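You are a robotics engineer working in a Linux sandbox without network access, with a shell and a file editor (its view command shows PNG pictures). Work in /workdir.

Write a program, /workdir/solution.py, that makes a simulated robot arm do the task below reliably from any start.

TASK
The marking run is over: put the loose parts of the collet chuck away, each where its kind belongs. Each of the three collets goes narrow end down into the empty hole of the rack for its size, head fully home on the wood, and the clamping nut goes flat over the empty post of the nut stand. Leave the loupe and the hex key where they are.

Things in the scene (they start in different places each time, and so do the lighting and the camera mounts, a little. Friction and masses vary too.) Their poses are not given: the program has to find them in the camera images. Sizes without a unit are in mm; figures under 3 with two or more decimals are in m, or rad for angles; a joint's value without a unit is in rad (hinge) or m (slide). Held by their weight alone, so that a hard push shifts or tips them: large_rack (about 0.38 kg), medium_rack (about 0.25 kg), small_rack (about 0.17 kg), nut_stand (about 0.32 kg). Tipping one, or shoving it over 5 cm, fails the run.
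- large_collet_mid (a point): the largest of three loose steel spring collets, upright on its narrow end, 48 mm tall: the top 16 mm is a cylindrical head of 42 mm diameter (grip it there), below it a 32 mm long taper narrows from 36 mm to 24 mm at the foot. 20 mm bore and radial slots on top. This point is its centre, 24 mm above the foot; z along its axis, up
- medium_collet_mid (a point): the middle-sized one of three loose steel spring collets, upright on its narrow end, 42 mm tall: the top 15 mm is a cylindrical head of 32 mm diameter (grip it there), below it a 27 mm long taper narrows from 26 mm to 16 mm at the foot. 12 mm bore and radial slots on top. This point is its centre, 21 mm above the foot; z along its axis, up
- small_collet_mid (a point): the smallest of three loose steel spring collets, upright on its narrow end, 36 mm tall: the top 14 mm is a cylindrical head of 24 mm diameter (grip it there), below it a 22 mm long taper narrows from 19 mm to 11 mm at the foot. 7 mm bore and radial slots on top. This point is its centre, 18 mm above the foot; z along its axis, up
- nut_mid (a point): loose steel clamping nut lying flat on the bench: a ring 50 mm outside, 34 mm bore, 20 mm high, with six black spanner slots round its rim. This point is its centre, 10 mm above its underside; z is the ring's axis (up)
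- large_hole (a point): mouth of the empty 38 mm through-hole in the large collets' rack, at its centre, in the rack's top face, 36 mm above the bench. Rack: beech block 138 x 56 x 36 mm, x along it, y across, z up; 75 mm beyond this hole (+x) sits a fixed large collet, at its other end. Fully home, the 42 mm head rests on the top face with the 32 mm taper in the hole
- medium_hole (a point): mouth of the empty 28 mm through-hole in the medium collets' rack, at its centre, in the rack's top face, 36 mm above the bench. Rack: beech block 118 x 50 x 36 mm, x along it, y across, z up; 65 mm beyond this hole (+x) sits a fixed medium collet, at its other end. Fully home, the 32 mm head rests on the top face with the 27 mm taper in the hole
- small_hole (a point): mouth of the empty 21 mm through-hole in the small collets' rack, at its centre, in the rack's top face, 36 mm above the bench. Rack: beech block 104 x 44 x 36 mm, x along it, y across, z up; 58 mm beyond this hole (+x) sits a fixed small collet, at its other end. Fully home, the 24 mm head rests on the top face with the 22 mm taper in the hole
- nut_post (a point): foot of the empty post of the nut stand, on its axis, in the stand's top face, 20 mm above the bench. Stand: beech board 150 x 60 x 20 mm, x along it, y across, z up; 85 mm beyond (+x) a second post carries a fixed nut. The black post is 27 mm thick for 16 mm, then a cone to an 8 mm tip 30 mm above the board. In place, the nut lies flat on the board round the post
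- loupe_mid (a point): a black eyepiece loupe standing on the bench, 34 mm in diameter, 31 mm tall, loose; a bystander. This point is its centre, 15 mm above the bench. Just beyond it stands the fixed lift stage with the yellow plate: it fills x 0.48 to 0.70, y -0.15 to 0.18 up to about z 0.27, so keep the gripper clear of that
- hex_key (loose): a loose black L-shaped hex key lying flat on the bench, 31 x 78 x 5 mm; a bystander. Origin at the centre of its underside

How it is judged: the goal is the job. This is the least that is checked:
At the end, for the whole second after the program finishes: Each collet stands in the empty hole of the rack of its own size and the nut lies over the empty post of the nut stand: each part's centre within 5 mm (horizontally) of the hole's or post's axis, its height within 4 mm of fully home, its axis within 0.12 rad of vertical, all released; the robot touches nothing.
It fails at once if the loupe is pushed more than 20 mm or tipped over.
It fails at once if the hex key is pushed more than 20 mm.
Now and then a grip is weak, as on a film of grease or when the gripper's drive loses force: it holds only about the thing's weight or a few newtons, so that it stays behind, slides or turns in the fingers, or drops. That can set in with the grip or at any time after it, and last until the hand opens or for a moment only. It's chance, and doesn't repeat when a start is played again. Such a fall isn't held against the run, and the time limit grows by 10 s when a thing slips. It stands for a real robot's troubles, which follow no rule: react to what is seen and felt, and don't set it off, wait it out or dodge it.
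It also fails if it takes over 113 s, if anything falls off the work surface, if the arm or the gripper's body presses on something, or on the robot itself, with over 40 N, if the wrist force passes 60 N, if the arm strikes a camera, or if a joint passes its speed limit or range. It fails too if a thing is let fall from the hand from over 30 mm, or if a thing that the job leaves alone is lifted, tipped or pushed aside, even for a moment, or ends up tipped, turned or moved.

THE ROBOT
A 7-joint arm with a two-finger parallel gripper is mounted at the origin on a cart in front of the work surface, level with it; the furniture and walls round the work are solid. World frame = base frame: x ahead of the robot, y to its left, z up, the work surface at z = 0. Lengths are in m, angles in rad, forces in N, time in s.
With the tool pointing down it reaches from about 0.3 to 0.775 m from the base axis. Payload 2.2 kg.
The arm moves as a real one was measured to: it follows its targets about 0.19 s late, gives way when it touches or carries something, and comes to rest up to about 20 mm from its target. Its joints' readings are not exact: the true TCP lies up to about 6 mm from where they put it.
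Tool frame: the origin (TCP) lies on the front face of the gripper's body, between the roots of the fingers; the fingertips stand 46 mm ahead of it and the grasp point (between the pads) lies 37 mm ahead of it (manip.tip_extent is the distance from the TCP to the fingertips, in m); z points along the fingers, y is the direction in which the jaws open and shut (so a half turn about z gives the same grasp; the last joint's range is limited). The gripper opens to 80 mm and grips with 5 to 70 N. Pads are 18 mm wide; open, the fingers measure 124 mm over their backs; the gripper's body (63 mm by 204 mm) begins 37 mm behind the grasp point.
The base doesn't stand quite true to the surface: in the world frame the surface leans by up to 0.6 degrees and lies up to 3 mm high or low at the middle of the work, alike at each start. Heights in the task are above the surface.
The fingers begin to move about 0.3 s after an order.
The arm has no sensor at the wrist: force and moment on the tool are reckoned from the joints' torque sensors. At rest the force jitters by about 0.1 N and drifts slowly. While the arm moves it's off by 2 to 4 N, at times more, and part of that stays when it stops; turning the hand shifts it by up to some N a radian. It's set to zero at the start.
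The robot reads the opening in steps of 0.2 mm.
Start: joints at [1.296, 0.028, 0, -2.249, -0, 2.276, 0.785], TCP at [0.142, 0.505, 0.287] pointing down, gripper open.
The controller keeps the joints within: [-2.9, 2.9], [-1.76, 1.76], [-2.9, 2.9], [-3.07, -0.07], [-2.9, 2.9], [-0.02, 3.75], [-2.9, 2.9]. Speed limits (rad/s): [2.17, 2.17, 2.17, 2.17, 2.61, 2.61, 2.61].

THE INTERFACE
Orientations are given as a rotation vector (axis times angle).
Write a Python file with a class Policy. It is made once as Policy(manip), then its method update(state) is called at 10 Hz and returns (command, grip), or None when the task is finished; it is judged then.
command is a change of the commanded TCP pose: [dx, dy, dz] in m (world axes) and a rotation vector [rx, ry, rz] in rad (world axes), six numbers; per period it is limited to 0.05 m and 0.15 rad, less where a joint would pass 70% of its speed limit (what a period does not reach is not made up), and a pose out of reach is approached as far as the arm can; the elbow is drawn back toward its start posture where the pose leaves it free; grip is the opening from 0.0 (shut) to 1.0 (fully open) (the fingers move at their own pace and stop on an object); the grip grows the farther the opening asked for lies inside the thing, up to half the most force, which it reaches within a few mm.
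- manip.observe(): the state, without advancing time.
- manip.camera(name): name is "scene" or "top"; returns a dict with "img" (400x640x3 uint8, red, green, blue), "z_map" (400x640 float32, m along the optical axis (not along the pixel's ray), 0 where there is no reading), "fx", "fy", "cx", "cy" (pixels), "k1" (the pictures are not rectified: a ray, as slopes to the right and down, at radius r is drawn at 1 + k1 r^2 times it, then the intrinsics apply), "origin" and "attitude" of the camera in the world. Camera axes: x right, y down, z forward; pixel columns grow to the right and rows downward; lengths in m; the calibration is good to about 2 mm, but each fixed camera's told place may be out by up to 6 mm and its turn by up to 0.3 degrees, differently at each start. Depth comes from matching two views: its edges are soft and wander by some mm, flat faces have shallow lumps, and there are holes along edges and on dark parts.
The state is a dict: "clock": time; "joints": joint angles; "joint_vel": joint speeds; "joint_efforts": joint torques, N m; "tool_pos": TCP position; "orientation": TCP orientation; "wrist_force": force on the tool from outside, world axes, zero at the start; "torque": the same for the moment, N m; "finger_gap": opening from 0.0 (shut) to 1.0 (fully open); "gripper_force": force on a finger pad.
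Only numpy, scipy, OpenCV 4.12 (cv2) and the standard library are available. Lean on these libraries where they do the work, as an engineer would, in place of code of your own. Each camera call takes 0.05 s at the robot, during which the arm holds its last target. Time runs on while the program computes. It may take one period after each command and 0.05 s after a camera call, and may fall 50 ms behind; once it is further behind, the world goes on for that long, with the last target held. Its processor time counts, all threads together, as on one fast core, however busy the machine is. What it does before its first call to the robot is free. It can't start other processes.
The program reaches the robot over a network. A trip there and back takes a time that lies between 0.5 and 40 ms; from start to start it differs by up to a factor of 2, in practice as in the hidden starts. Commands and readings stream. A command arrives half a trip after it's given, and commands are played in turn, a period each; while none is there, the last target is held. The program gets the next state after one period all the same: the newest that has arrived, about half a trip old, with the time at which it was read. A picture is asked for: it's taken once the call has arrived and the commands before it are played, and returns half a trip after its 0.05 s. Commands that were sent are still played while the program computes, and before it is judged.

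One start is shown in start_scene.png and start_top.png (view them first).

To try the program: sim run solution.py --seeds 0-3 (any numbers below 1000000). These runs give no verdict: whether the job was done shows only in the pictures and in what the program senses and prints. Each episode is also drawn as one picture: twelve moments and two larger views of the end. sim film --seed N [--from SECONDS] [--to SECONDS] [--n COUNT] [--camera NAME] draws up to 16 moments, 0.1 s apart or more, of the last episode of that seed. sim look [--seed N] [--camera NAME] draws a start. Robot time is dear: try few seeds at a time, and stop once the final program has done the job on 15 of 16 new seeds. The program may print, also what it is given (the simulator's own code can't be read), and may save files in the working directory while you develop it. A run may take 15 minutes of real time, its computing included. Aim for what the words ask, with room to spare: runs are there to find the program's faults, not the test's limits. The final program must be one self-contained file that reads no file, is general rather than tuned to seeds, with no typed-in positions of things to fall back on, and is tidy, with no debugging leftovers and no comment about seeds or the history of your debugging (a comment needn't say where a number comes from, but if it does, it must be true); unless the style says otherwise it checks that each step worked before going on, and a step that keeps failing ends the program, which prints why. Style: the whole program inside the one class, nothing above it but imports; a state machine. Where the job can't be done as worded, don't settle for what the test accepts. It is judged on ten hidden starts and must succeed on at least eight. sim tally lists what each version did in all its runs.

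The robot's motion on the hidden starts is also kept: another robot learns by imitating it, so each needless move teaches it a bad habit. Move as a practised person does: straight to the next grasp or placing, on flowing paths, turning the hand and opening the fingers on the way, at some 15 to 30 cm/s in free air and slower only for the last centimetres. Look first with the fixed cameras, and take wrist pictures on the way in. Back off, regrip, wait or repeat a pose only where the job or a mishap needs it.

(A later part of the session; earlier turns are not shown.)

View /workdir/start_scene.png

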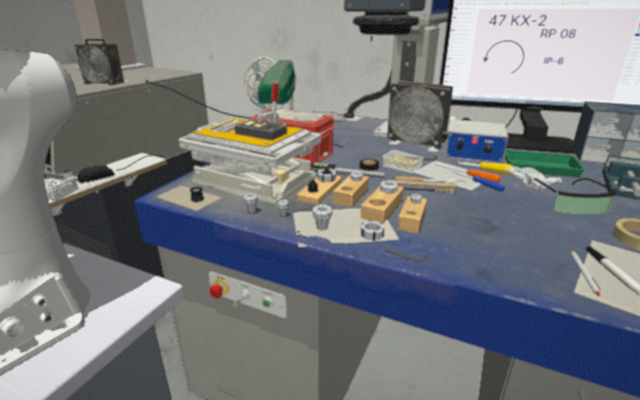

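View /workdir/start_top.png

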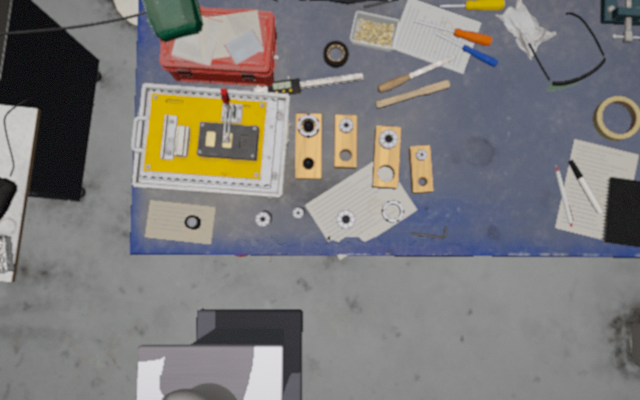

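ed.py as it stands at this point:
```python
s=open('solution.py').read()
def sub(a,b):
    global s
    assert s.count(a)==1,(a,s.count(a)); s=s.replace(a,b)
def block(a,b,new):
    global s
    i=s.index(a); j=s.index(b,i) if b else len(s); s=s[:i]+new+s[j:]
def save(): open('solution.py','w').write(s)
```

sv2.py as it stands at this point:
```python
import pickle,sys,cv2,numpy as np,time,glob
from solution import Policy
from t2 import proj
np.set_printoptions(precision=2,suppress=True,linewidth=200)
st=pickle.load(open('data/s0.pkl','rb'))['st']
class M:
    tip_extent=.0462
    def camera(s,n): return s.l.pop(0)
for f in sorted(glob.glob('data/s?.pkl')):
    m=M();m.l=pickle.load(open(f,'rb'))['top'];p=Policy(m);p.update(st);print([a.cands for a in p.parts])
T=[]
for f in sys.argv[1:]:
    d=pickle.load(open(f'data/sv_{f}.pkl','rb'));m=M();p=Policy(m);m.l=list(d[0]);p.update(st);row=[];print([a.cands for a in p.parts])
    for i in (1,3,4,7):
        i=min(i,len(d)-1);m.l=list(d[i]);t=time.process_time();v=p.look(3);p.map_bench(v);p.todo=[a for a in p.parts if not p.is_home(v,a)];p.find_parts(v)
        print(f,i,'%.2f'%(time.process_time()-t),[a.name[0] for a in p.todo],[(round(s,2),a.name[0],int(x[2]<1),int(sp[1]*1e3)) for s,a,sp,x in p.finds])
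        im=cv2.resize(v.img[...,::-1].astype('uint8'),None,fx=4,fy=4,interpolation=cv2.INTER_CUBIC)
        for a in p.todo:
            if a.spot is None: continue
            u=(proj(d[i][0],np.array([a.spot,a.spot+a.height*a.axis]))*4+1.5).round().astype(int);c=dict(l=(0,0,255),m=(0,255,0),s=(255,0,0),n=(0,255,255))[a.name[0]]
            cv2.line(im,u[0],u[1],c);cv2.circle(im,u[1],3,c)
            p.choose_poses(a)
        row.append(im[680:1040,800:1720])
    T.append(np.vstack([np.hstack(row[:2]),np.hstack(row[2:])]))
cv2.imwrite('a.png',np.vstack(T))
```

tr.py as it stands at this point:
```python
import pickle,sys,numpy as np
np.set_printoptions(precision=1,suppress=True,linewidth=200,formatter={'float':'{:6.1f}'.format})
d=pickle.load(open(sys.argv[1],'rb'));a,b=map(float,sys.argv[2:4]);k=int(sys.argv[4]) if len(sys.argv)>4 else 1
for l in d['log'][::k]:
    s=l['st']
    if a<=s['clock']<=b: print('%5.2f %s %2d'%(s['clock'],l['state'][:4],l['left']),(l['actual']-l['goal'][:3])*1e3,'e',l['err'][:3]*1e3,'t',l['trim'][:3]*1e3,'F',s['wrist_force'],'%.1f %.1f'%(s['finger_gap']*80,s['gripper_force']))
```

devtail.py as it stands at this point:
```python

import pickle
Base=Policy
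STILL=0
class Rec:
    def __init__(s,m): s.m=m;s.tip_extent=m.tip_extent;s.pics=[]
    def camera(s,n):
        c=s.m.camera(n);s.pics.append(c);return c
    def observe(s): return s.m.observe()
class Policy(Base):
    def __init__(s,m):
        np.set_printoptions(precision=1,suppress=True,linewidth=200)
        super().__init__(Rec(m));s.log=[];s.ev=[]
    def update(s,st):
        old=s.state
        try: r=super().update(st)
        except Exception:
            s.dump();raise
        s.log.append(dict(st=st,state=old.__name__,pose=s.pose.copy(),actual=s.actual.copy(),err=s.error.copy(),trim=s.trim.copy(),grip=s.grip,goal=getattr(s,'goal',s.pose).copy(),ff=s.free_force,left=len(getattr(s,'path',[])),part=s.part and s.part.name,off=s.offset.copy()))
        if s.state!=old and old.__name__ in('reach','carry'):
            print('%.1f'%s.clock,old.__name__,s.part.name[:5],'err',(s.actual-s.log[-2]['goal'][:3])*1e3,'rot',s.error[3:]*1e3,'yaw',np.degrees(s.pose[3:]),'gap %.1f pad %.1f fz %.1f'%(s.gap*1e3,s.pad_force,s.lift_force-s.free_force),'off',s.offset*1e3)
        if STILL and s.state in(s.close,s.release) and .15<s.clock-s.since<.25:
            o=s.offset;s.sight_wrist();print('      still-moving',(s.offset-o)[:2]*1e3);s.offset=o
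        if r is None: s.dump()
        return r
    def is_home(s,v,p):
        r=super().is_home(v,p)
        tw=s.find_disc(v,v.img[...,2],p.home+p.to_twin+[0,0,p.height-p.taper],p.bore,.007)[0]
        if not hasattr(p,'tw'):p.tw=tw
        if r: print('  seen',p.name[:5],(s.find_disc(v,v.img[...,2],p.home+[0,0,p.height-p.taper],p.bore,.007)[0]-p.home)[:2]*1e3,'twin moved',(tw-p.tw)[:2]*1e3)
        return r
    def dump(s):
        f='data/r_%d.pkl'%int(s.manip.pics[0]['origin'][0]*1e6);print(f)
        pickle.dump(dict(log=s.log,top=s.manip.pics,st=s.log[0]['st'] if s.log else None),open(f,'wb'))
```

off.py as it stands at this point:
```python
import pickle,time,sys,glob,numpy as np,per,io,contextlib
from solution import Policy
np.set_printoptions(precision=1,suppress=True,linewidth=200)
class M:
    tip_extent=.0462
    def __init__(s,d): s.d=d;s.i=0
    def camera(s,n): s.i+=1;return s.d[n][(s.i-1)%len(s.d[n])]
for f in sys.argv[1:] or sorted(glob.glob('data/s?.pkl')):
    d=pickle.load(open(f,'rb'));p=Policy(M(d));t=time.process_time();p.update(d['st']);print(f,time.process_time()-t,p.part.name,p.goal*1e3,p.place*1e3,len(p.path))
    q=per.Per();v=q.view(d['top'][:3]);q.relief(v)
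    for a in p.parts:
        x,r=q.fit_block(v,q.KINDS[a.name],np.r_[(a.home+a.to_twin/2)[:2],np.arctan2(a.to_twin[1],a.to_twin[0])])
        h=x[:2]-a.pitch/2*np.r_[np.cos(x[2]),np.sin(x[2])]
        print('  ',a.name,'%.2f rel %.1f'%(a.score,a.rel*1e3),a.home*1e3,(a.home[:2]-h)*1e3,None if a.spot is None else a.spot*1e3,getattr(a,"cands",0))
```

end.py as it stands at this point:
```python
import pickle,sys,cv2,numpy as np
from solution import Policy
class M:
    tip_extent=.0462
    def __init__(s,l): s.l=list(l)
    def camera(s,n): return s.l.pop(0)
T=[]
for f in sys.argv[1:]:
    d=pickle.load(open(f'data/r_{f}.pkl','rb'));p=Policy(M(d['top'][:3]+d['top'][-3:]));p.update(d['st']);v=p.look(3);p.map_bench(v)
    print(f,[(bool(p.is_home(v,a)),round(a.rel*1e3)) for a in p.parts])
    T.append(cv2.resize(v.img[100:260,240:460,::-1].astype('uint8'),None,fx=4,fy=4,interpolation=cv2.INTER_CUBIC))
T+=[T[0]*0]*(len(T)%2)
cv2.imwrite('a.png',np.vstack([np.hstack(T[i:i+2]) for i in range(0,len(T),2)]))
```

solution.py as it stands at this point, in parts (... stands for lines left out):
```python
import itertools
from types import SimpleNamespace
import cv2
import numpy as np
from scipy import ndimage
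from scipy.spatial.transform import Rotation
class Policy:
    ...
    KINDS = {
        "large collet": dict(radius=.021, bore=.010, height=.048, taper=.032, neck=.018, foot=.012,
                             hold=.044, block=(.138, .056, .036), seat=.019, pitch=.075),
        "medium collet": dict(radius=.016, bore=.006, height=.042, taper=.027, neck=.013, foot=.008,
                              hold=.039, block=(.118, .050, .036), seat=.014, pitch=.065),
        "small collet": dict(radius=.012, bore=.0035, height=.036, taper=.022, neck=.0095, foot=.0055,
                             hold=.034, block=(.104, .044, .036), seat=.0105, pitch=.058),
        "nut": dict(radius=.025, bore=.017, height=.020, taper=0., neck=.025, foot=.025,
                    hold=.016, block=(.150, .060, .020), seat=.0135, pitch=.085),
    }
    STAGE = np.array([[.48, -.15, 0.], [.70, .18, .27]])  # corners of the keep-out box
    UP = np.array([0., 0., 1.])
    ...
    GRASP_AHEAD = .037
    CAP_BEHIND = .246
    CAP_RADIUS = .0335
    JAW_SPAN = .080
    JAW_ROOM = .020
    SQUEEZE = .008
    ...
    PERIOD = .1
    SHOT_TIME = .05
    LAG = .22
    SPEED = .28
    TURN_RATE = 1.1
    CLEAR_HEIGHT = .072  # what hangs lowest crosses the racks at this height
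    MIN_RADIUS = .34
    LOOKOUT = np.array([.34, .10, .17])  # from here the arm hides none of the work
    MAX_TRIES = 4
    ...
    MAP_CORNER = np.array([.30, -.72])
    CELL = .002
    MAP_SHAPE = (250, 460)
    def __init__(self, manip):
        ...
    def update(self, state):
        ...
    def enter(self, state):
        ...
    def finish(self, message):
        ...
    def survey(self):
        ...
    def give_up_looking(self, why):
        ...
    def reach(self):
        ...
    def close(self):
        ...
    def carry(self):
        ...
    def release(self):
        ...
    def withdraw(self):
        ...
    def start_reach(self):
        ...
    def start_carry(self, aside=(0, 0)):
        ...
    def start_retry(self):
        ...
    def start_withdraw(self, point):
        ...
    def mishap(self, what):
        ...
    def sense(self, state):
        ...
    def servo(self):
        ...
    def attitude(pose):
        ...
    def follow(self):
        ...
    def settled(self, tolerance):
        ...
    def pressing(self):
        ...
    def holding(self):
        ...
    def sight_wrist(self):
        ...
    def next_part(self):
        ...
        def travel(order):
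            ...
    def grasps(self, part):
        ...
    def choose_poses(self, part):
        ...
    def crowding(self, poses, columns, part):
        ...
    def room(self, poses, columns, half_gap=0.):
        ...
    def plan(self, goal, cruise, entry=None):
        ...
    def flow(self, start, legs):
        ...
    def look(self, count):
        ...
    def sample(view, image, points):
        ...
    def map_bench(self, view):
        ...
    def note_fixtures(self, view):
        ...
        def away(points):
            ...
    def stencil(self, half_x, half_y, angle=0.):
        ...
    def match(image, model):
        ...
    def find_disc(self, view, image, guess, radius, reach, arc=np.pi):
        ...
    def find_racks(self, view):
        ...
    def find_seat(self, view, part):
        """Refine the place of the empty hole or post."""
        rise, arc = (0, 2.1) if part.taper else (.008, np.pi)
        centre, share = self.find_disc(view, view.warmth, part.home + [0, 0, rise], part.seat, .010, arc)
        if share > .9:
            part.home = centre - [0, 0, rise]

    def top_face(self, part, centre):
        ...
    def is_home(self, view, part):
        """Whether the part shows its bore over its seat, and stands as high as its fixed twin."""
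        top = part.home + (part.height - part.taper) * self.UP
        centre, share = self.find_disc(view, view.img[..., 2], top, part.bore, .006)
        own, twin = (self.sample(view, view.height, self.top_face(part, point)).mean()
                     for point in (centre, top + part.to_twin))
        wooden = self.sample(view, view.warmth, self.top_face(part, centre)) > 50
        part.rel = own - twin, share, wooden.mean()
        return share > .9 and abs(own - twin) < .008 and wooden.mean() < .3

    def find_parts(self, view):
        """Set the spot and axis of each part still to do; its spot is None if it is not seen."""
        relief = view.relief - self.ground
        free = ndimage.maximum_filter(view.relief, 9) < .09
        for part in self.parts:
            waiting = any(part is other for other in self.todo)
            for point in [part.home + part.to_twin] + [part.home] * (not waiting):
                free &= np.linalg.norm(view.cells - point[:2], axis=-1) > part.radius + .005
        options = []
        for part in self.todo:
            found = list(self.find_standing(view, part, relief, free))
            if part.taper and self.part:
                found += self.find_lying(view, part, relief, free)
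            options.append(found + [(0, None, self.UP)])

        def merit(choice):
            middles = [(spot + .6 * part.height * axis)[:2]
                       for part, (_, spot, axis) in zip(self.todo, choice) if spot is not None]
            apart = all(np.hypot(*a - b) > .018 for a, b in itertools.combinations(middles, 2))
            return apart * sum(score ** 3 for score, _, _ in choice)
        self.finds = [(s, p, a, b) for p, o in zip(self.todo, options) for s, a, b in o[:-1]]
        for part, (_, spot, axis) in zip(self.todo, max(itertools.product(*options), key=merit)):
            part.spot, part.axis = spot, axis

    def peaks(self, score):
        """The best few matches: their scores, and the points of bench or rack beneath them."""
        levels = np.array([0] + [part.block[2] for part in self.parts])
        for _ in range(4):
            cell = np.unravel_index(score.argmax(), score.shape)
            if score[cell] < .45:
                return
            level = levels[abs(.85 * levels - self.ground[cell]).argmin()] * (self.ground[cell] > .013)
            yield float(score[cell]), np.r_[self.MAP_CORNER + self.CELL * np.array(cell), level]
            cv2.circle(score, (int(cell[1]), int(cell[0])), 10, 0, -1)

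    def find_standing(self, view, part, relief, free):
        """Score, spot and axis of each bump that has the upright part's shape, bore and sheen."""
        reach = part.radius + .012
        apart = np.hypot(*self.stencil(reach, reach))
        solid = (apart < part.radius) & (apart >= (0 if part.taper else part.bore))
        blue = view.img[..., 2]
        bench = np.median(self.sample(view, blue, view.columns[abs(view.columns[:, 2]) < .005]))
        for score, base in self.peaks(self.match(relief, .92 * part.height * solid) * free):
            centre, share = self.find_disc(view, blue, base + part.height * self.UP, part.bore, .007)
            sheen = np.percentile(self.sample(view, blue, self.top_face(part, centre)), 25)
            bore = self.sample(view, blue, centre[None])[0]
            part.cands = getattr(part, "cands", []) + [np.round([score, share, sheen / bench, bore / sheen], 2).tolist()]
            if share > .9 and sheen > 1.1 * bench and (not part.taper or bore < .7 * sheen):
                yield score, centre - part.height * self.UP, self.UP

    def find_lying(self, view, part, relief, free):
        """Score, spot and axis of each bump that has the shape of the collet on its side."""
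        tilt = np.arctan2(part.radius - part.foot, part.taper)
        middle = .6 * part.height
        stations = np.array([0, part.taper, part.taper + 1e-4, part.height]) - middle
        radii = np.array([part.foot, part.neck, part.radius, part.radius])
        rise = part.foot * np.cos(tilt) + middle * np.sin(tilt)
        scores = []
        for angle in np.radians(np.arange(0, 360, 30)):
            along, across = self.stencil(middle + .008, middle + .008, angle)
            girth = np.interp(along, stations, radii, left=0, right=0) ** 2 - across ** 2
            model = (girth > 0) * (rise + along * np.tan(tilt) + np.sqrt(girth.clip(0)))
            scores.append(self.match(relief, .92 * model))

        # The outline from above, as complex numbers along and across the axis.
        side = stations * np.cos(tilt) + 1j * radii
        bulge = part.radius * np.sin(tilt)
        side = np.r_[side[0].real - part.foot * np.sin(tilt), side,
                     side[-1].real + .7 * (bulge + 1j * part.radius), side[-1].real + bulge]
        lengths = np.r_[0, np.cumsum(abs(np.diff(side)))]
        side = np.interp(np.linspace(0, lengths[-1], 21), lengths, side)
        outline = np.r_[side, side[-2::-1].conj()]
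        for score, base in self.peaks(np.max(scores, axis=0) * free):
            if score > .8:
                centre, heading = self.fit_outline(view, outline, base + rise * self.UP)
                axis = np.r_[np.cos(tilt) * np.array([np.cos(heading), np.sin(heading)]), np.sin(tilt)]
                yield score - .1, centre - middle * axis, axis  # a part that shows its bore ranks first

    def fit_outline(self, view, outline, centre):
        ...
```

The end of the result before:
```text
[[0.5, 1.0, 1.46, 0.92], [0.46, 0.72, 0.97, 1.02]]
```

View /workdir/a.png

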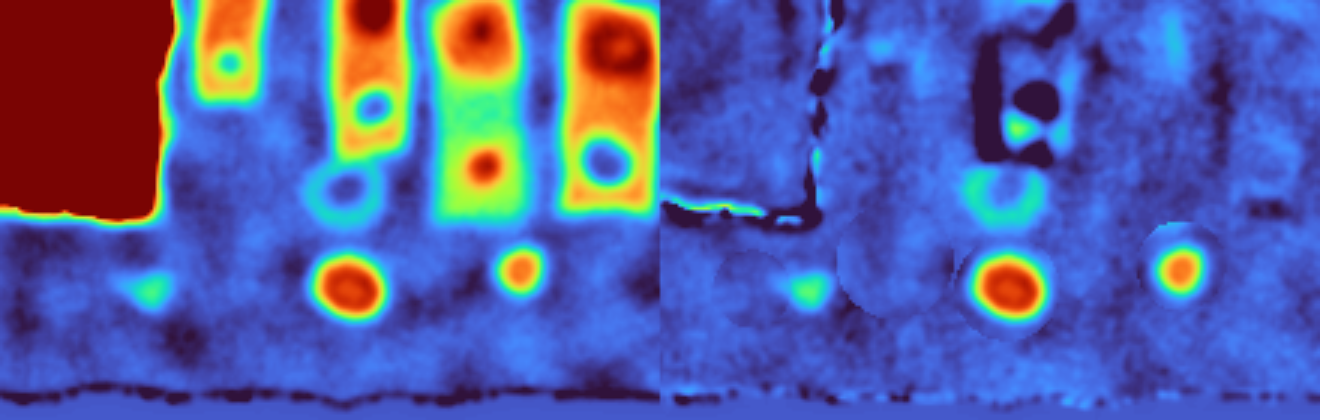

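```bash
cd /workdir; python3 - <<'E'
from ed import *
sub("relief = view.relief - self.ground","relief = (view.relief - self.ground).clip(-.004)")
sub("score[cell] < .45","score[cell] < .4")
sub("part.seat, .010, arc","part.seat, .015, arc")
sub("sheen > 1.1 * bench and (not part.taper or bore < .7 * sheen)","sheen > 1.15 * bench and (not part.taper or bore < .8 * sheen)")
sub('''            middles = [(spot + .6 * part.height * axis)[:2]
''','''            bodies = [((spot + .6 * part.height * axis)[:2], part.radius)
''')
sub("                       for part, (_, spot, axis) in zip(self.todo, choice)","                      for part, (_, spot, axis) in zip(self.todo, choice)")
sub("all(np.hypot(*a - b) > .018 for a, b in itertools.combinations(middles, 2))","all(np.hypot(*a - b) > .8 * (r + s) for (a, r), (b, s) in itertools.combinations(bodies, 2))")
sub("            if score > .8:\n","            if score > .8 and self.sample(view, view.warmth, base[None] + rise * self.UP)[0] < 50:\n")
sub('''        own, twin = (self.sample(view, view.height, self.top_face(part, point)).mean()
                     for point in (centre, top + part.to_twin))''','''        fixed, _ = self.find_disc(view, view.img[..., 2], top + part.to_twin, part.bore, .008)
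        own, twin = (self.sample(view, view.height, self.top_face(part, point)).mean() for point in (centre, fixed))''')
sub("top, part.bore, .006)","top, part.bore, .008)")
save()
E
sed -i 's/top=s.manip.pics,/top=s.manip.pics[:3]+s.manip.pics[-3:],/; s/if r: print(.  seen.,/print("  seen",r,np.round(p.rel,3).tolist(),/' devtail.py
OMP_NUM_THREADS=1 python3 sv2.py 336286 | tail -4
cat solution.py devtail.py > dev.py; sim run dev.py --seeds 3-6
```

```text
336286 1 1.29 ['l', 'm', 's', 'n'] [(0.96, 'l', 0, -290), (0.79, 'l', 1, -305), (0.77, 'l', 1, -386), (0.98, 'm', 0, -406), (0.83, 'm', 0, -292), (0.78, 'm', 1, -390), (0.74, 'm', 1, -168), (0.96, 's', 0, -407), (0.85, 's', 1, -137), (0.79, 'n', 0, -215)]
336286 3 1.60 ['l', 'm', 's', 'n'] [(0.84, 'l', 1, -296), (0.78, 'l', 1, -386), (0.98, 'm', 0, -406), (0.8, 'm', 1, -251), (0.78, 'm', 1, -389), (0.74, 'm', 1, -286), (0.73, 'm', 1, -167), (0.94, 's', 0, -407), (0.85, 's', 1, -137), (0.74, 's', 1, -295), (0.72, 's', 1, -255)]
336286 4 1.54 ['l', 'm', 's', 'n'] [(0.84, 'l', 1, -296), (0.8, 'm', 0, -319), (0.84, 'm', 1, -344), (0.82, 'm', 1, -251), (0.74, 'm', 1, -284), (0.7, 'm', 1, -168), (0.9, 's', 0, -319), (0.85, 's', 1, -137), (0.84, 's', 1, -341), (0.71, 's', 1, -284)]
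336286 7 1.83 ['l', 'm', 's', 'n'] [(0.83, 'l', 1, -295), (0.79, 'l', 1, -281), (0.74, 'l', 1, -302), (0.84, 'm', 1, -332), (0.82, 'm', 1, -296), (0.79, 'm', 1, -284), (0.75, 'm', 1, -168), (0.85, 's', 1, -137), (0.8, 's', 1, -331), (0.78, 's', 1, -284), (0.73, 's', 1, -253)]
seed 3: ran (36.99 s, 0.69 s of it while the program computed)
  peaks (forces smoothed over 0.04 s; joint_speed as a share of its limit): {'wrist_N': 7.46, 'joint_speed': 0.44}
  printed:
    5.2 reach large err [ 0.3 -0.8 -0.6] rot [ 3.8 -4.1  4.5] yaw [0. 0.] gap 61.9 pad 0.0 fz -0.7 off [-1.3 -5.4  0. ]
    9.8 carry large err [ 1.4 -1.1  3.7] rot [-6.2  1.2  5.8] yaw [-15.   0.] gap 41.0 pad 37.4 fz 5.1 off [-1.1 -4.5  0. ]
    13.2 reach nut err [-0.6 -0.7 -0.1] rot [-4.7  1.6 -7.9] yaw [45.  0.] gap 70.1 pad 0.0 fz 0.3 off [-0.8 -5.1  0. ]
    17.6 carry nut err [ 1.5 -1.8  2.3] rot [ 8.2 -2.  -5.4] yaw [82.5  0. ] gap 49.5 pad 35.0 fz 4.5 off [-0.2 -4.4  0. ]
    21.1 reach mediu err [ 0.   0.1 -1.4] rot [-1.4 -2.1  1. ] yaw [67.5  0. ] gap 51.9 pad 0.0 fz 0.1 off [-1.7 -4.6  0. ]
    25.6 carry mediu err [ 2.  -1.2  3.2] rot [-4.7  1.8  8.6] yaw [52.5  0. ] gap 31.4 pad 11.9 fz 5.2 off [-0.4 -5.6  0. ]
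    29.1 reach small err [-0.2  0.9 -0.6] rot [-5.2 -2.2  6. ] yaw [37.5  0. ] gap 44.0 pad 0.0 fz 0.4 off [-1.2 -5.8  0. ]
    33.3 carry small err [ 1.  -2.6  3.1] rot [ 4.8 -3.5  0.5] yaw [22.5  0. ] gap 22.9 pad 38.4 fz 5.1 off [-0.7 -5.4  0. ]
      seen True [0.001, 1.0, 0.0] large [ 3.  -1.9] twin moved [0. 0.]
      seen True [0.002, 1.0, 0.0] mediu [-2.1  4.5] twin moved [0. 0.]
      seen True [-0.002, 1.0, 0.0] small [ 3.3 -4.3] twin moved [0. 0.]
      seen True [0.003, 1.0, 0.0] nut [ 0.4 -0.4] twin moved [0. 0.]
    Done: all four parts are seen in their places.
    data/r_361181.pkl
seed 4: ran (35.54 s, 0.74 s of it while the program computed)
  peaks (forces smoothed over 0.04 s; joint_speed as a share of its limit): {'wrist_N': 8.86, 'joint_speed': 0.52}
  printed:
    5.3 reach nut err [ 0.3 -0.5 -0.7] rot [ 1.9 -2.8  5.9] yaw [15.  0.] gap 70.1 pad 0.0 fz 0.9 off [-6.1 -0.3  0. ]
    9.2 carry nut err [-0.5 -0.1  1.1] rot [ -7.6 -11.3  -5.6] yaw [30.  0.] gap 48.4 pad 35.0 fz 5.5 off [-7.4  0.7  0. ]
    12.9 reach large err [-0.8 -0.8 -0.7] rot [-2.2 -2.5 -2.6] yaw [52.5  0. ] gap 61.9 pad 0.0 fz 0.2 off [-6.1  1.   0. ]
    16.5 carry large err [ 0.8 -0.7  3.4] rot [-0.7 -5.7 -6.9] yaw [82.5  0. ] gap 41.0 pad 40.9 fz 8.0 off [-6.  -0.1  0. ]
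    20.3 reach small err [ 0.4  0.8 -1.3] rot [-4.8 -1.4 -0.8] yaw [97.5  0. ] gap 44.0 pad 0.0 fz 0.2 off [-7.6  0.7  0. ]
    24.8 carry small err [-1.5  1.3  3.4] rot [-6.  -8.  -2.4] yaw [120.   0.] gap 23.1 pad 37.8 fz 6.0 off [-7.9  0.7  0. ]
    28.4 reach mediu err [-0.6  0.2 -0.4] rot [-5.1 -2.3  4.4] yaw [105.   0.] gap 51.9 pad 0.0 fz 0.3 off [-7.4  1.3  0. ]
    31.8 carry mediu err [-0.3 -0.4  3.1] rot [ -4.6 -10.    0.9] yaw [97.5  0. ] gap 31.1 pad 45.5 fz 17.0 off [-7.5  1.1  0. ]
      seen True [-0.0, 1.0, 0.0] large [5.  1.4] twin moved [0. 0.]
      seen True [0.001, 1.0, 0.0] mediu [0.6 0.7] twin moved [0. 0.]
      seen True [-0.003, 1.0, 0.0] small [1.4 3. ] twin moved [0. 0.]
      seen True [0.003, 1.0, 0.0] nut [0.2 4.6] twin moved [0. 0.]
    Done: all four parts are seen in their places.
    data/r_361677.pkl
seed 5: stopped at 51.25 s: the force at the wrist passed 60 N (51.25 s, 1.01 s of it while the program computed)
  peaks (forces smoothed over 0.04 s; joint_speed as a share of its limit): {'wrist_N': 60.69, 'joint_speed': 0.53}
  printed:
    5.3 reach small err [ 0.2 -1.  -0.7] rot [ 2.9 -3.6  6.5] yaw [0. 0.] gap 44.0 pad 0.0 fz 0.8 off [-2.  -1.8  0. ]
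    small collet: it does not go in
    small collet: it does not go in
    14.2 carry small err [ 0.  -0.4  3.3] rot [ 0.8 -1.4  0.5] yaw [82.5  0. ] gap 23.1 pad 37.2 fz 4.9 off [-2.2 -1.7  0. ]
    17.8 reach nut err [ 0.   0.1 -1.6] rot [-1.4 -1.8  4.3] yaw [60.  0.] gap 70.1 pad 0.0 fz -1.0 off [-2.7 -0.8  0. ]
    21.4 carry nut err [-0.7  0.9  1.2] rot [ -7.1 -13.7   4.3] yaw [45.  0.] gap 48.2 pad 35.0 fz 5.0 off [-3.5 -0.7  0. ]
    24.9 reach mediu err [ 0.   0.8 -1. ] rot [-3.3 -0.3  6.9] yaw [30.  0.] gap 51.9 pad 0.0 fz -0.1 off [-3.8 -0.6  0. ]
    29.6 carry mediu err [ 0.1 -1.9  3.2] rot [5.2 0.7 1.4] yaw [15.  0.] gap 31.1 pad 37.2 fz 5.2 off [-2.3 -0.7  0. ]
    33.1 reach large err [-0.4  0.2 -0.7] rot [ 0.8 -4.2  2.7] yaw [7.5 0. ] gap 61.9 pad 0.0 fz -0.1 off [-2.6 -0.9  0. ]
    37.8 carry large err [ 1.6 -1.5  3.4] rot [-0.9  3.1  3.8] yaw [0. 0.] gap 41.0 pad 38.4 fz 5.0 off [-3.4 -1.3  0. ]
      seen True [0.001, 1.0, 0.0] large [ 2.3 -0.1] twin moved [0. 0.]
      seen True [0.002, 1.0, 0.0] mediu [-1.5 -2. ] twin moved [0. 0.]
      seen False [0.014, 0.25, 1.0] small [9.2 8.5] twin moved [0. 0.]
      seen True [-0.001, 1.0, 0.0] nut [1.7 0.5] twin moved [0. 0.]
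      seen True [0.002, 1.0, 0.0] large [ 2.3 -0.1] twin moved [0. 0.]
      seen True [0.002, 1.0, 0.0] mediu [-1.5 -2.1] twin moved [ 0.  -0.1]
      seen False [0.01, 0.222, 1.0] small [-2.8 -3.1] twin moved [-0.7  0.4]
      seen True [-0.001, 1.0, 0.0] nut [1.7 0.5] twin moved [0. 0.]
    48.3 reach small err [-1.7  0.6  1. ] rot [2.9 2.1 1.7] yaw [82.5  0. ] gap 44.0 pad 0.0 fz -0.0 off [-1.9 -2.8  0. ]
    small collet: the fingers did not get hold of it
seed 6: ran (37.63 s, 0.68 s of it while the program computed)
  peaks (forces smoothed over 0.04 s; joint_speed as a share of its limit): {'wrist_N': 7.15, 'joint_speed': 0.49}
  printed:
    5.3 reach nut err [ 0.5  0.  -0.7] rot [-0.7 -1.1  6.3] yaw [7.5 0. ] gap 70.1 pad 0.0 fz 0.1 off [-2.5 -2.6  0. ]
    9.6 carry nut err [ 0.6 -0.5  1.3] rot [-1.2 -7.8 -1.8] yaw [82.5  0. ] gap 48.8 pad 35.0 fz 0.3 off [-1.1 -2.   0. ]
    13.2 reach large err [ 0.1  0.3 -1.1] rot [ 2.  -3.4  3.7] yaw [45.  0.] gap 61.9 pad 0.0 fz -0.3 off [-2.  -2.3  0. ]
    17.2 carry large err [ 1.5 -0.1  7.6] rot [-8.8 -0.5  6. ] yaw [7.5 0. ] gap 41.0 pad 35.0 fz 5.2 off [-0.8 -3.   0. ]
    20.7 reach small err [-0.1  0.6 -0.1] rot [ 0.8 -3.4 -0.6] yaw [7.5 0. ] gap 44.0 pad 0.0 fz 0.5 off [-2.3 -1.8  0. ]
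    25.3 carry small err [ 1.7 -2.1  3.2] rot [2.7 0.7 0.1] yaw [7.5 0. ] gap 22.9 pad 38.0 fz 5.4 off [-1.1 -3.2  0. ]
    28.8 reach mediu err [ 0.2 -0.1 -0.7] rot [-1.9 -1.2  1.8] yaw [0. 0.] gap 51.9 pad 0.0 fz -0.7 off [-1.1 -3.4  0. ]
    medium collet: it does not go in
    33.9 carry mediu err [-3.8  1.3  3.4] rot [-2.7 -8.7  0.4] yaw [0. 0.] gap 31.1 pad 39.1 fz 8.0 off [-0.8 -2.3  0. ]
      seen True [0.002, 1.0, 0.0] large [0.9 4.3] twin moved [0. 0.]
      seen True [0.001, 1.0, 0.0] mediu [1.  4.4] twin moved [0. 0.]
      seen True [-0.004, 1.0, 0.0] small [2.  3.4] twin moved [0. 0.]
      seen True [-0.001, 1.0, 0.0] nut [2.  0.1] twin moved [0. 0.]
    Done: all four parts are seen in their places.
    data/r_344071.pkl
seed 3 drawn, picture: /workdir/pics/film_22_3.png
seed 4 drawn, picture: /workdir/pics/film_22_4.png
seed 5 drawn, picture: /workdir/pics/film_22_5.png
seed 6 drawn, picture: /workdir/pics/film_22_6.png
4 run
```

```bash
cd /workdir; sed -i "s/'%.2f rel %.1f'%(a.score,a.rel\*1e3)/'%.2f'%a.score/; s/,getattr(a,\"cands\",0))/)/" off.py; python3 off.py data/r_361181.pkl data/r_361677.pkl data/s5.pkl data/r_344071.pkl; python3 tr.py data/r_344071.pkl 28.5 34.5;  python3 tr.py data/r_361181.pkl 31 34; sed -i 's/round(a.rel\*1e3)/0/' end.py; python3 end.py 361181 361677 344071
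```

View /workdir/pics/film_22_5.png

```text
data/r_361181.pkl 0.6163445230000002 large collet [ 429.3 -119.7   44.     0.     0. ] [ 538.5 -310.2   48.  -261.8    0. ] 41
   large collet 0.69 [ 538.5 -310.2   36. ] [-1.3 -0.7] [ 429.3 -119.7    0. ]
   medium collet 0.71 [ 549.  -394.8   36. ] [-1.4  1.5] [ 431.9 -214.6    0. ]
   small collet 0.59 [ 523.2 -476.2   36. ] [-0.7  1.3] [ 437.6 -410.6    0. ]
   nut 0.67 [ 539.  -230.5   20. ] [-0.2 -0.6] [ 436.7 -299.     0. ]
data/r_361677.pkl 0.5991470390000002 nut [ 419.1 -106.    16.   261.8    0. ] [ 547.3 -302.3   36.   523.6    0. ] 41
   large collet 0.66 [ 571.8 -213.8   36. ] [ 0.1 -0.1] [ 436.6 -212.1    0. ]
   medium collet 0.64 [ 547. -383.   36.] [-1.3  1.1] [ 434.2 -389.2    0. ]
   small collet 0.66 [ 514.6 -465.7   36. ] [-1.   1.1] [ 431.1 -286.8    0. ]
   nut 0.66 [ 547.3 -302.3   20. ] [-0.5 -1. ] [ 419.1 -106.     0. ]
data/s5.pkl 0.5879156029999999 small collet [ 428.4 -120.6   34.     0.     0. ] [ 579.5 -212.8   48.  1439.9    0. ] 41
   large collet 0.61 [ 512.  -463.6   36. ] [-1.   1.2] [ 428.4 -290.5    0. ]
   medium collet 0.57 [ 541.4 -300.6   36. ] [-0.2 -0.1] [ 443.9 -406.6    0. ]
   small collet 0.60 [ 579.5 -212.8   36. ] [ 0.1 -0.1] [ 428.4 -120.6    0. ]
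   nut 0.67 [ 510.3 -383.6   20. ] [-0.2  0.8] [ 447.1 -215.7    0. ]
data/r_344071.pkl 0.5803913860000001 nut [ 431.1 -113.7   16.   130.9    0. ] [ 557.3 -225.1   36.  1439.9    0. ] 42
   large collet 0.67 [ 542.4 -393.4   36. ] [-1.6  0.9] [ 429.1 -207.2    0. ]
   medium collet 0.58 [ 580.6 -302.3   36. ] [-0.4  0.2] [ 443.7 -401.9    0. ]
   small collet 0.61 [ 513.5 -470.6   36. ] [-1.  1.] [ 426.8 -294.1    0. ]
   nut 0.62 [ 557.3 -225.1   20. ] [-0.8 -1. ] [ 431.1 -113.7    0. ]
28.55 reac  1 [  -0.8    0.3    2.0] e [   0.8   -0.3    1.1] t [   7.5   -2.2    2.6] F [   1.4   -3.2    0.1] 51.9 0.0
28.65 reac  0 [  -0.4    0.1   -0.0] e [   0.4   -0.1    1.5] t [   7.6   -2.2    3.0] F [   1.4   -3.5   -0.0] 51.9 0.0
28.75 reac  0 [   0.2   -0.1   -0.7] e [  -0.2    0.1    1.3] t [   7.6   -2.1    3.2] F [   1.1   -4.0   -0.4] 51.9 0.0
28.85 clos  0 [   0.7   -0.3   -0.6] e [  -0.7    0.3    0.7] t [   7.4   -2.1    3.4] F [   0.9   -3.9   -0.0] 51.9 0.0
28.95 clos  0 [   1.0   -0.5   -0.3] e [  -1.0    0.5    0.3] t [   7.2   -2.0    3.5] F [   0.5   -3.7   -0.3] 51.9 0.0
29.05 clos  0 [   1.1   -0.5   -0.2] e [  -1.1    0.5    0.3] t [   7.0   -1.8    3.5] F [   0.5   -4.1   -0.5] 51.9 0.0
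29.15 clos  0 [   1.2   -0.5   -0.2] e [  -1.2    0.5    0.2] t [   6.7   -1.7    3.6] F [   0.3   -4.1   -0.4] 48.1 0.0
29.25 clos  0 [   1.2   -0.5   -0.2] e [  -1.2    0.5    0.2] t [   6.4   -1.6    3.6] F [   0.1   -4.9   -0.3] 38.8 0.8
29.35 clos  0 [   1.3   -0.6   -0.2] e [  -1.3    0.6    0.2] t [   6.4   -1.6    3.6] F [   0.1   -3.6   -0.2] 31.1 35.0
29.45 clos 29 [-135.6 -100.2   -6.2] e [  -1.3    0.6    0.2] t [   6.2   -1.5    3.7] F [   0.1   -3.6   -0.4] 31.1 35.0
29.55 carr 28 [-135.6 -100.2   -6.2] e [  -1.3    0.6    0.2] t [   5.9   -1.4    3.7] F [   0.0   -3.6   -0.4] 31.1 35.0
29.65 carr 27 [-135.6 -100.2   -6.2] e [  -1.3    0.6    0.2] t [   5.7   -1.3    3.8] F [   0.3   -3.6   -0.4] 31.1 35.0
29.75 carr 26 [-135.5 -100.3   -6.1] e [  -1.4    0.7    1.5] t [   5.4   -1.1    4.0] F [   0.5   -3.6   -1.3] 31.1 35.0
29.85 carr 25 [-134.8 -100.9   -4.7] e [  -2.1    1.3    3.3] t [   5.1   -0.9    4.5] F [   0.2   -3.5   -1.6] 31.1 35.0
29.95 carr 24 [-133.0 -102.4    0.2] e [  -3.9    2.8    4.2] t [   4.5   -0.5    5.1] F [   0.1   -2.0   -2.6] 31.1 35.0
30.05 carr 23 [-130.5 -104.0    8.8] e [  -6.3    4.5    4.4] t [   3.6    0.1    5.8] F [   1.4   -2.3   -2.5] 31.1 35.0
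30.15 carr 22 [-127.9 -104.2   20.7] e [  -7.8    5.4    3.9] t [   2.5    0.9    6.3] F [   0.7   -3.9   -1.8] 31.1 35.0
30.25 carr 21 [-124.1 -102.0   34.8] e [  -8.7    5.4    2.5] t [   1.4    1.6    6.7] F [   0.2   -4.8   -1.9] 31.1 35.0
30.35 carr 20 [-117.7  -96.0   48.8] e [  -8.8    4.0    0.6] t [   0.3    2.1    6.7] F [   0.8   -5.3   -1.4] 31.1 35.0
30.45 carr 19 [-108.4  -85.4   60.5] e [  -7.8    0.9   -0.7] t [  -0.6    2.2    6.7] F [   0.2   -3.1   -0.3] 31.1 35.0
30.55 carr 18 [ -95.4  -71.0   68.6] e [  -6.2   -2.9   -1.2] t [  -1.4    1.8    6.5] F [  -0.0   -4.4   -0.2] 31.1 35.0
30.65 carr 17 [ -79.2  -54.5   73.6] e [  -4.2   -6.2   -1.4] t [  -2.0    1.0    6.3] F [   0.7   -3.8   -1.4] 31.1 35.0
30.75 carr 16 [ -62.4  -37.3   77.8] e [  -1.1   -8.9   -3.5] t [  -2.1   -0.3    5.8] F [   0.5   -3.8   -0.2] 31.1 35.0
30.85 carr 15 [ -45.7  -22.2   79.8] e [   1.5  -10.0   -5.7] t [  -1.9   -1.9    4.9] F [   0.9   -2.5   -0.4] 31.1 35.0
30.95 carr 14 [ -30.7  -10.5   78.3] e [   3.1   -9.6   -6.3] t [  -1.3   -3.6    3.8] F [   0.3   -3.2    0.3] 31.1 35.0
31.05 carr 13 [ -18.9   -2.9   73.1] e [   3.8   -8.1   -4.9] t [  -0.6   -5.0    2.9] F [   0.0   -2.2    0.0] 31.1 35.0
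31.15 carr 12 [ -10.7    0.9   65.0] e [   3.9   -5.9   -2.0] t [   0.0   -6.1    2.5] F [   1.4   -3.3   -0.3] 31.1 35.0
31.33 carr 11 [  -4.7    2.1   48.1] e [   4.2   -1.3    3.6] t [   0.8   -6.3    3.2] F [   0.4   -2.1   -0.2] 31.1 35.0
31.43 carr 10 [  -3.7    1.1   41.9] e [   3.7   -0.7    3.0] t [   1.5   -6.4    3.7] F [   0.4   -2.2   -0.9] 31.1 35.0
31.53 carr  9 [  -3.2   -0.3   37.5] e [   3.2    0.3    5.0] t [   2.1   -6.4    4.6] F [  -0.5   -3.4    0.1] 31.1 35.0
31.63 carr  8 [  -3.2   -1.0   33.4] e [   3.2    1.0    3.7] t [   2.6   -6.2    5.3] F [   0.3   -2.9   -0.6] 31.1 35.0
31.73 carr 21 [  -8.5   -1.0   29.0] e [   3.5    1.0    1.6] t [   3.4   -6.0    5.7] F [  -0.5   -2.4    5.8] 31.1 35.0
31.83 carr 20 [  -7.5   -1.5   27.2] e [   2.5    1.5   -2.7] t [   3.9   -5.7    5.1] F [  -0.0   -3.1   -0.3] 31.1 35.0
31.93 carr 19 [  -7.2   -1.6   23.3] e [   2.2    1.6   -4.6] t [   4.3   -5.4    4.3] F [  -0.3   -2.8   -0.8] 31.1 35.0
32.03 carr 18 [  -6.9   -1.8   21.5] e [   1.9    1.8   -2.6] t [   4.6   -5.1    3.8] F [   0.3   -2.4   -1.2] 31.1 35.0
32.13 carr 17 [  -5.5   -2.3   22.8] e [   0.5    2.3   -0.7] t [   4.7   -4.7    3.7] F [  -0.7   -2.5   -0.6] 31.1 35.0
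32.23 carr 16 [  -2.5   -3.3   25.9] e [  -2.4    3.3    1.8] t [   4.3   -4.1    4.0] F [   0.7   -3.0   -1.3] 31.1 35.0
32.33 carr 15 [   0.6   -3.9   31.5] e [  -5.2    3.9    4.1] t [   3.2   -3.3    4.8] F [  -0.2   -2.6   -1.4] 31.1 35.0
32.43 carr 14 [   3.4   -4.3   39.2] e [  -7.4    4.3    5.0] t [   1.7   -2.4    5.9] F [   1.6   -2.9   -1.3] 31.1 35.0
32.53 carr 13 [   5.2   -4.1   47.6] e [  -8.4    4.1    4.0] t [   0.0   -1.6    6.7] F [   1.1   -2.6   -1.3] 31.1 35.0
32.63 carr 12 [   6.2   -3.6   54.7] e [  -8.4    3.6    1.5] t [  -1.5   -1.0    6.9] F [  -0.0   -3.0   -0.9] 31.1 35.0
32.81 carr 11 [   6.5   -2.4   57.2] e [  -7.1    2.2   -2.4] t [  -2.8   -0.6    6.5] F [   1.6   -2.7   -1.4] 31.1 35.0
32.91 carr 10 [   4.8   -1.3   55.1] e [  -5.0    1.2   -5.3] t [  -3.7   -0.4    5.5] F [   1.6   -2.7    0.0] 31.1 35.0
33.01 carr  9 [   1.5   -0.0   50.3] e [  -1.6    0.0   -3.1] t [  -4.0   -0.4    5.0] F [   1.5   -3.0   -0.4] 31.1 35.0
33.11 carr  8 [  -2.3    1.0   43.1] e [   2.2   -1.0   -1.1] t [  -3.6   -0.5    4.8] F [   1.9   -2.8    0.1] 31.1 35.0
33.21 carr  7 [  -4.7    1.2   35.1] e [   4.7   -1.2    0.3] t [  -2.7   -0.8    4.8] F [   0.1   -2.8   -0.8] 31.1 35.0
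33.31 carr  6 [  -5.8    1.2   27.6] e [   5.8   -1.2    1.4] t [  -1.6   -1.0    5.1] F [   0.9   -3.5    0.7] 31.1 35.0
33.41 carr  5 [  -6.3    1.3   21.4] e [   6.3   -1.3    1.5] t [  -0.4   -1.2    5.4] F [   1.4   -3.6    0.8] 31.1 35.0
33.51 carr  4 [  -6.3    1.5   16.1] e [   6.3   -1.5    1.2] t [   0.9   -1.5    5.6] F [   2.1   -3.5    0.5] 31.1 35.0
33.61 carr  3 [  -6.1    2.0   11.6] e [   6.1   -2.0    0.6] t [   2.1   -2.0    5.8] F [   1.6   -4.0    0.9] 31.1 35.0
33.71 carr  2 [  -5.6    2.2    8.1] e [   5.6   -2.2    0.0] t [   3.3   -2.4    5.8] F [   0.2   -3.0    1.0] 31.1 35.0
33.81 carr  1 [  -4.7    1.9    5.3] e [   4.7   -1.9   -0.4] t [   4.3   -2.8    5.7] F [   0.2   -3.7    1.4] 31.1 35.0
33.91 carr  1 [  -3.8    1.3    3.4] e [   3.8   -1.3   -0.9] t [   4.3   -2.8    5.7] F [  -1.0   -1.9    6.7] 31.1 39.1
34.01 rele  1 [  -2.5    0.6    3.6] e [   2.5   -0.6   -2.5] t [   4.3   -2.8    5.7] F [   0.5   -3.0    1.5] 31.1 35.0
34.11 rele  1 [  -1.8    0.3    3.6] e [   1.8   -0.3   -3.2] t [   4.3   -2.8    5.7] F [   0.8   -2.9    1.0] 31.1 35.0
34.21 rele  1 [  -1.6    0.3    3.5] e [   1.6   -0.3   -2.3] t [   4.3   -2.8    5.7] F [   0.8   -2.7    1.4] 31.1 35.4
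34.31 rele 15 [ 200.6    0.5  -71.4] e [   1.4   -0.5   -2.2] t [   4.6   -2.9    5.2] F [   1.6   -2.7    1.5] 35.1 0.0
34.41 with 14 [ 201.1    0.6  -71.1] e [   1.0   -0.6   -2.4] t [   4.8   -3.1    4.7] F [   1.6   -2.5    1.4] 42.3 0.0
31.02 carr 14 [ -43.7   33.6   76.5] e [   6.1   -4.8  -12.3] t [   0.3   -1.7    4.1] F [  -0.6   -0.7   -1.6] 23.1 35.0
31.12 carr 13 [ -31.4   23.8   78.1] e [   7.7   -5.7  -13.9] t [   1.7   -2.7    1.6] F [  -0.3   -1.2   -0.4] 23.1 35.0
31.23 carr 12 [ -19.7   14.9   73.1] e [   6.9   -5.2  -11.8] t [   2.9   -3.7   -0.5] F [  -0.2   -1.7   -0.6] 23.1 35.0
31.32 carr 11 [ -10.3    7.9   63.1] e [   4.7   -3.7   -6.5] t [   3.8   -4.3   -1.7] F [   0.9   -1.7   -0.3] 23.1 35.0
31.52 carr 10 [  -0.4    1.3   38.4] e [   0.6   -0.7    5.7] t [   3.9   -4.5   -0.7] F [   0.3   -0.5   -2.4] 23.1 35.0
31.62 carr  9 [   1.1    0.1   30.7] e [  -1.0    0.0    6.7] t [   3.7   -4.5    0.5] F [   0.3   -1.9   -1.0] 23.1 35.0
31.73 carr  8 [   1.5   -0.6   25.9] e [  -1.5    0.6   10.1] t [   3.4   -4.4    2.4] F [   0.7   -1.7   -0.6] 23.1 35.0
31.82 carr  7 [   1.1   -0.3   22.5] e [  -1.1    0.3    8.2] t [   3.2   -4.3    4.0] F [  -0.0   -2.1   -0.5] 23.1 35.0
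31.93 carr  6 [   0.3    0.4   19.5] e [  -0.3   -0.4    5.0] t [   3.2   -4.4    4.9] F [   0.6   -1.3   -1.6] 23.1 35.0
32.02 carr  5 [  -0.5    0.9   16.5] e [   0.5   -0.9    2.1] t [   3.2   -4.6    5.3] F [   1.3   -0.9   -0.8] 23.1 35.0
32.12 carr  4 [  -1.1    1.2   13.5] e [   1.1   -1.2   -0.2] t [   3.5   -4.8    5.3] F [   0.9   -1.9   -1.1] 23.1 35.0
32.23 carr  3 [  -1.4    1.2   10.6] e [   1.4   -1.2   -1.6] t [   3.8   -5.1    5.0] F [   0.8   -1.3   -1.1] 23.1 35.0
32.33 carr  2 [  -1.4    0.8    7.5] e [   1.4   -0.8   -2.0] t [   4.1   -5.2    4.5] F [  -0.0   -1.8   -1.5] 23.1 35.0
32.42 carr  1 [  -1.2    0.4    4.4] e [   1.2   -0.4   -1.4] t [   4.3   -5.3    4.2] F [  -0.2   -1.6   -0.9] 23.1 35.0
32.52 carr  0 [  -0.7   -0.5    3.8] e [   0.7    0.5   -2.4] t [   4.5   -5.2    3.7] F [  -0.8   -1.6   -1.0] 23.1 35.0
32.62 carr  0 [  -0.5   -0.8    3.5] e [   0.5    0.8   -3.0] t [   4.6   -5.0    3.0] F [  -2.0   -1.1    1.5] 22.9 37.1
32.73 carr  0 [  -0.3   -1.1    3.5] e [   0.3    1.1   -3.3] t [   4.7   -4.8    2.3] F [  -1.7   -0.7    1.9] 22.9 37.1
32.83 carr  0 [  -0.1   -1.4    3.4] e [   0.1    1.4   -3.4] t [   4.7   -4.5    1.6] F [  -1.6   -0.8    2.3] 22.9 37.3
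32.92 carr  0 [   0.2   -1.8    3.3] e [  -0.2    1.8   -3.3] t [   4.6   -4.1    0.8] F [  -1.4   -0.3    2.8] 22.9 37.5
33.02 carr  0 [   0.4   -2.1    3.3] e [  -0.4    2.1   -3.3] t [   4.6   -3.6    0.1] F [  -1.5    0.5    3.3] 22.9 37.8
33.12 carr  0 [   0.6   -2.3    3.2] e [  -0.6    2.3   -3.2] t [   4.4   -3.1   -0.6] F [  -1.6    0.8    3.9] 22.9 38.0
33.23 carr  0 [   0.8   -2.5    3.2] e [  -0.8    2.5   -3.2] t [   4.2   -2.6   -1.3] F [  -1.4    0.9    3.7] 22.9 38.2
33.33 carr  0 [   1.0   -2.6    3.1] e [  -1.0    2.6   -3.1] t [   4.2   -2.6   -1.3] F [  -1.4    0.7    4.1] 22.9 38.4
33.42 rele  0 [   1.2   -2.7    3.1] e [  -1.2    2.7   -3.1] t [   4.2   -2.6   -1.3] F [  -1.9   -0.1    4.5] 22.9 38.5
33.52 rele  0 [   1.2   -2.8    3.1] e [  -1.2    2.8   -3.1] t [   4.2   -2.6   -1.3] F [  -1.7    0.1    3.8] 22.9 38.2
33.62 rele  0 [   1.3   -2.7    3.1] e [  -1.3    2.7   -2.2] t [   4.2   -2.6   -1.3] F [  -1.9   -0.0    3.6] 22.9 38.2
33.73 rele  0 [   1.4   -2.5    3.1] e [  -1.4    2.5   -2.0] t [   4.2   -2.6   -1.3] F [  -1.5    0.6    3.6] 25.7 2.3
33.83 rele 13 [ 132.1   -1.9  -71.9] e [  -2.1    1.9   -2.0] t [   3.8   -2.2   -1.7] F [  -1.1    0.1    3.3] 33.6 2.2
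33.92 with 12 [ 132.3   -1.7  -71.9] e [  -2.3    1.7   -2.0] t [   3.3   -1.8   -2.1] F [  -1.4    0.2    3.1] 35.7 2.2
361181 [(True, 0), (True, 0), (True, 0), (True, 0)]
361677 [(True, 0), (True, 0), (True, 0), (True, 0)]
344071 [(True, 0), (True, 0), (True, 0), (True, 0)]
```

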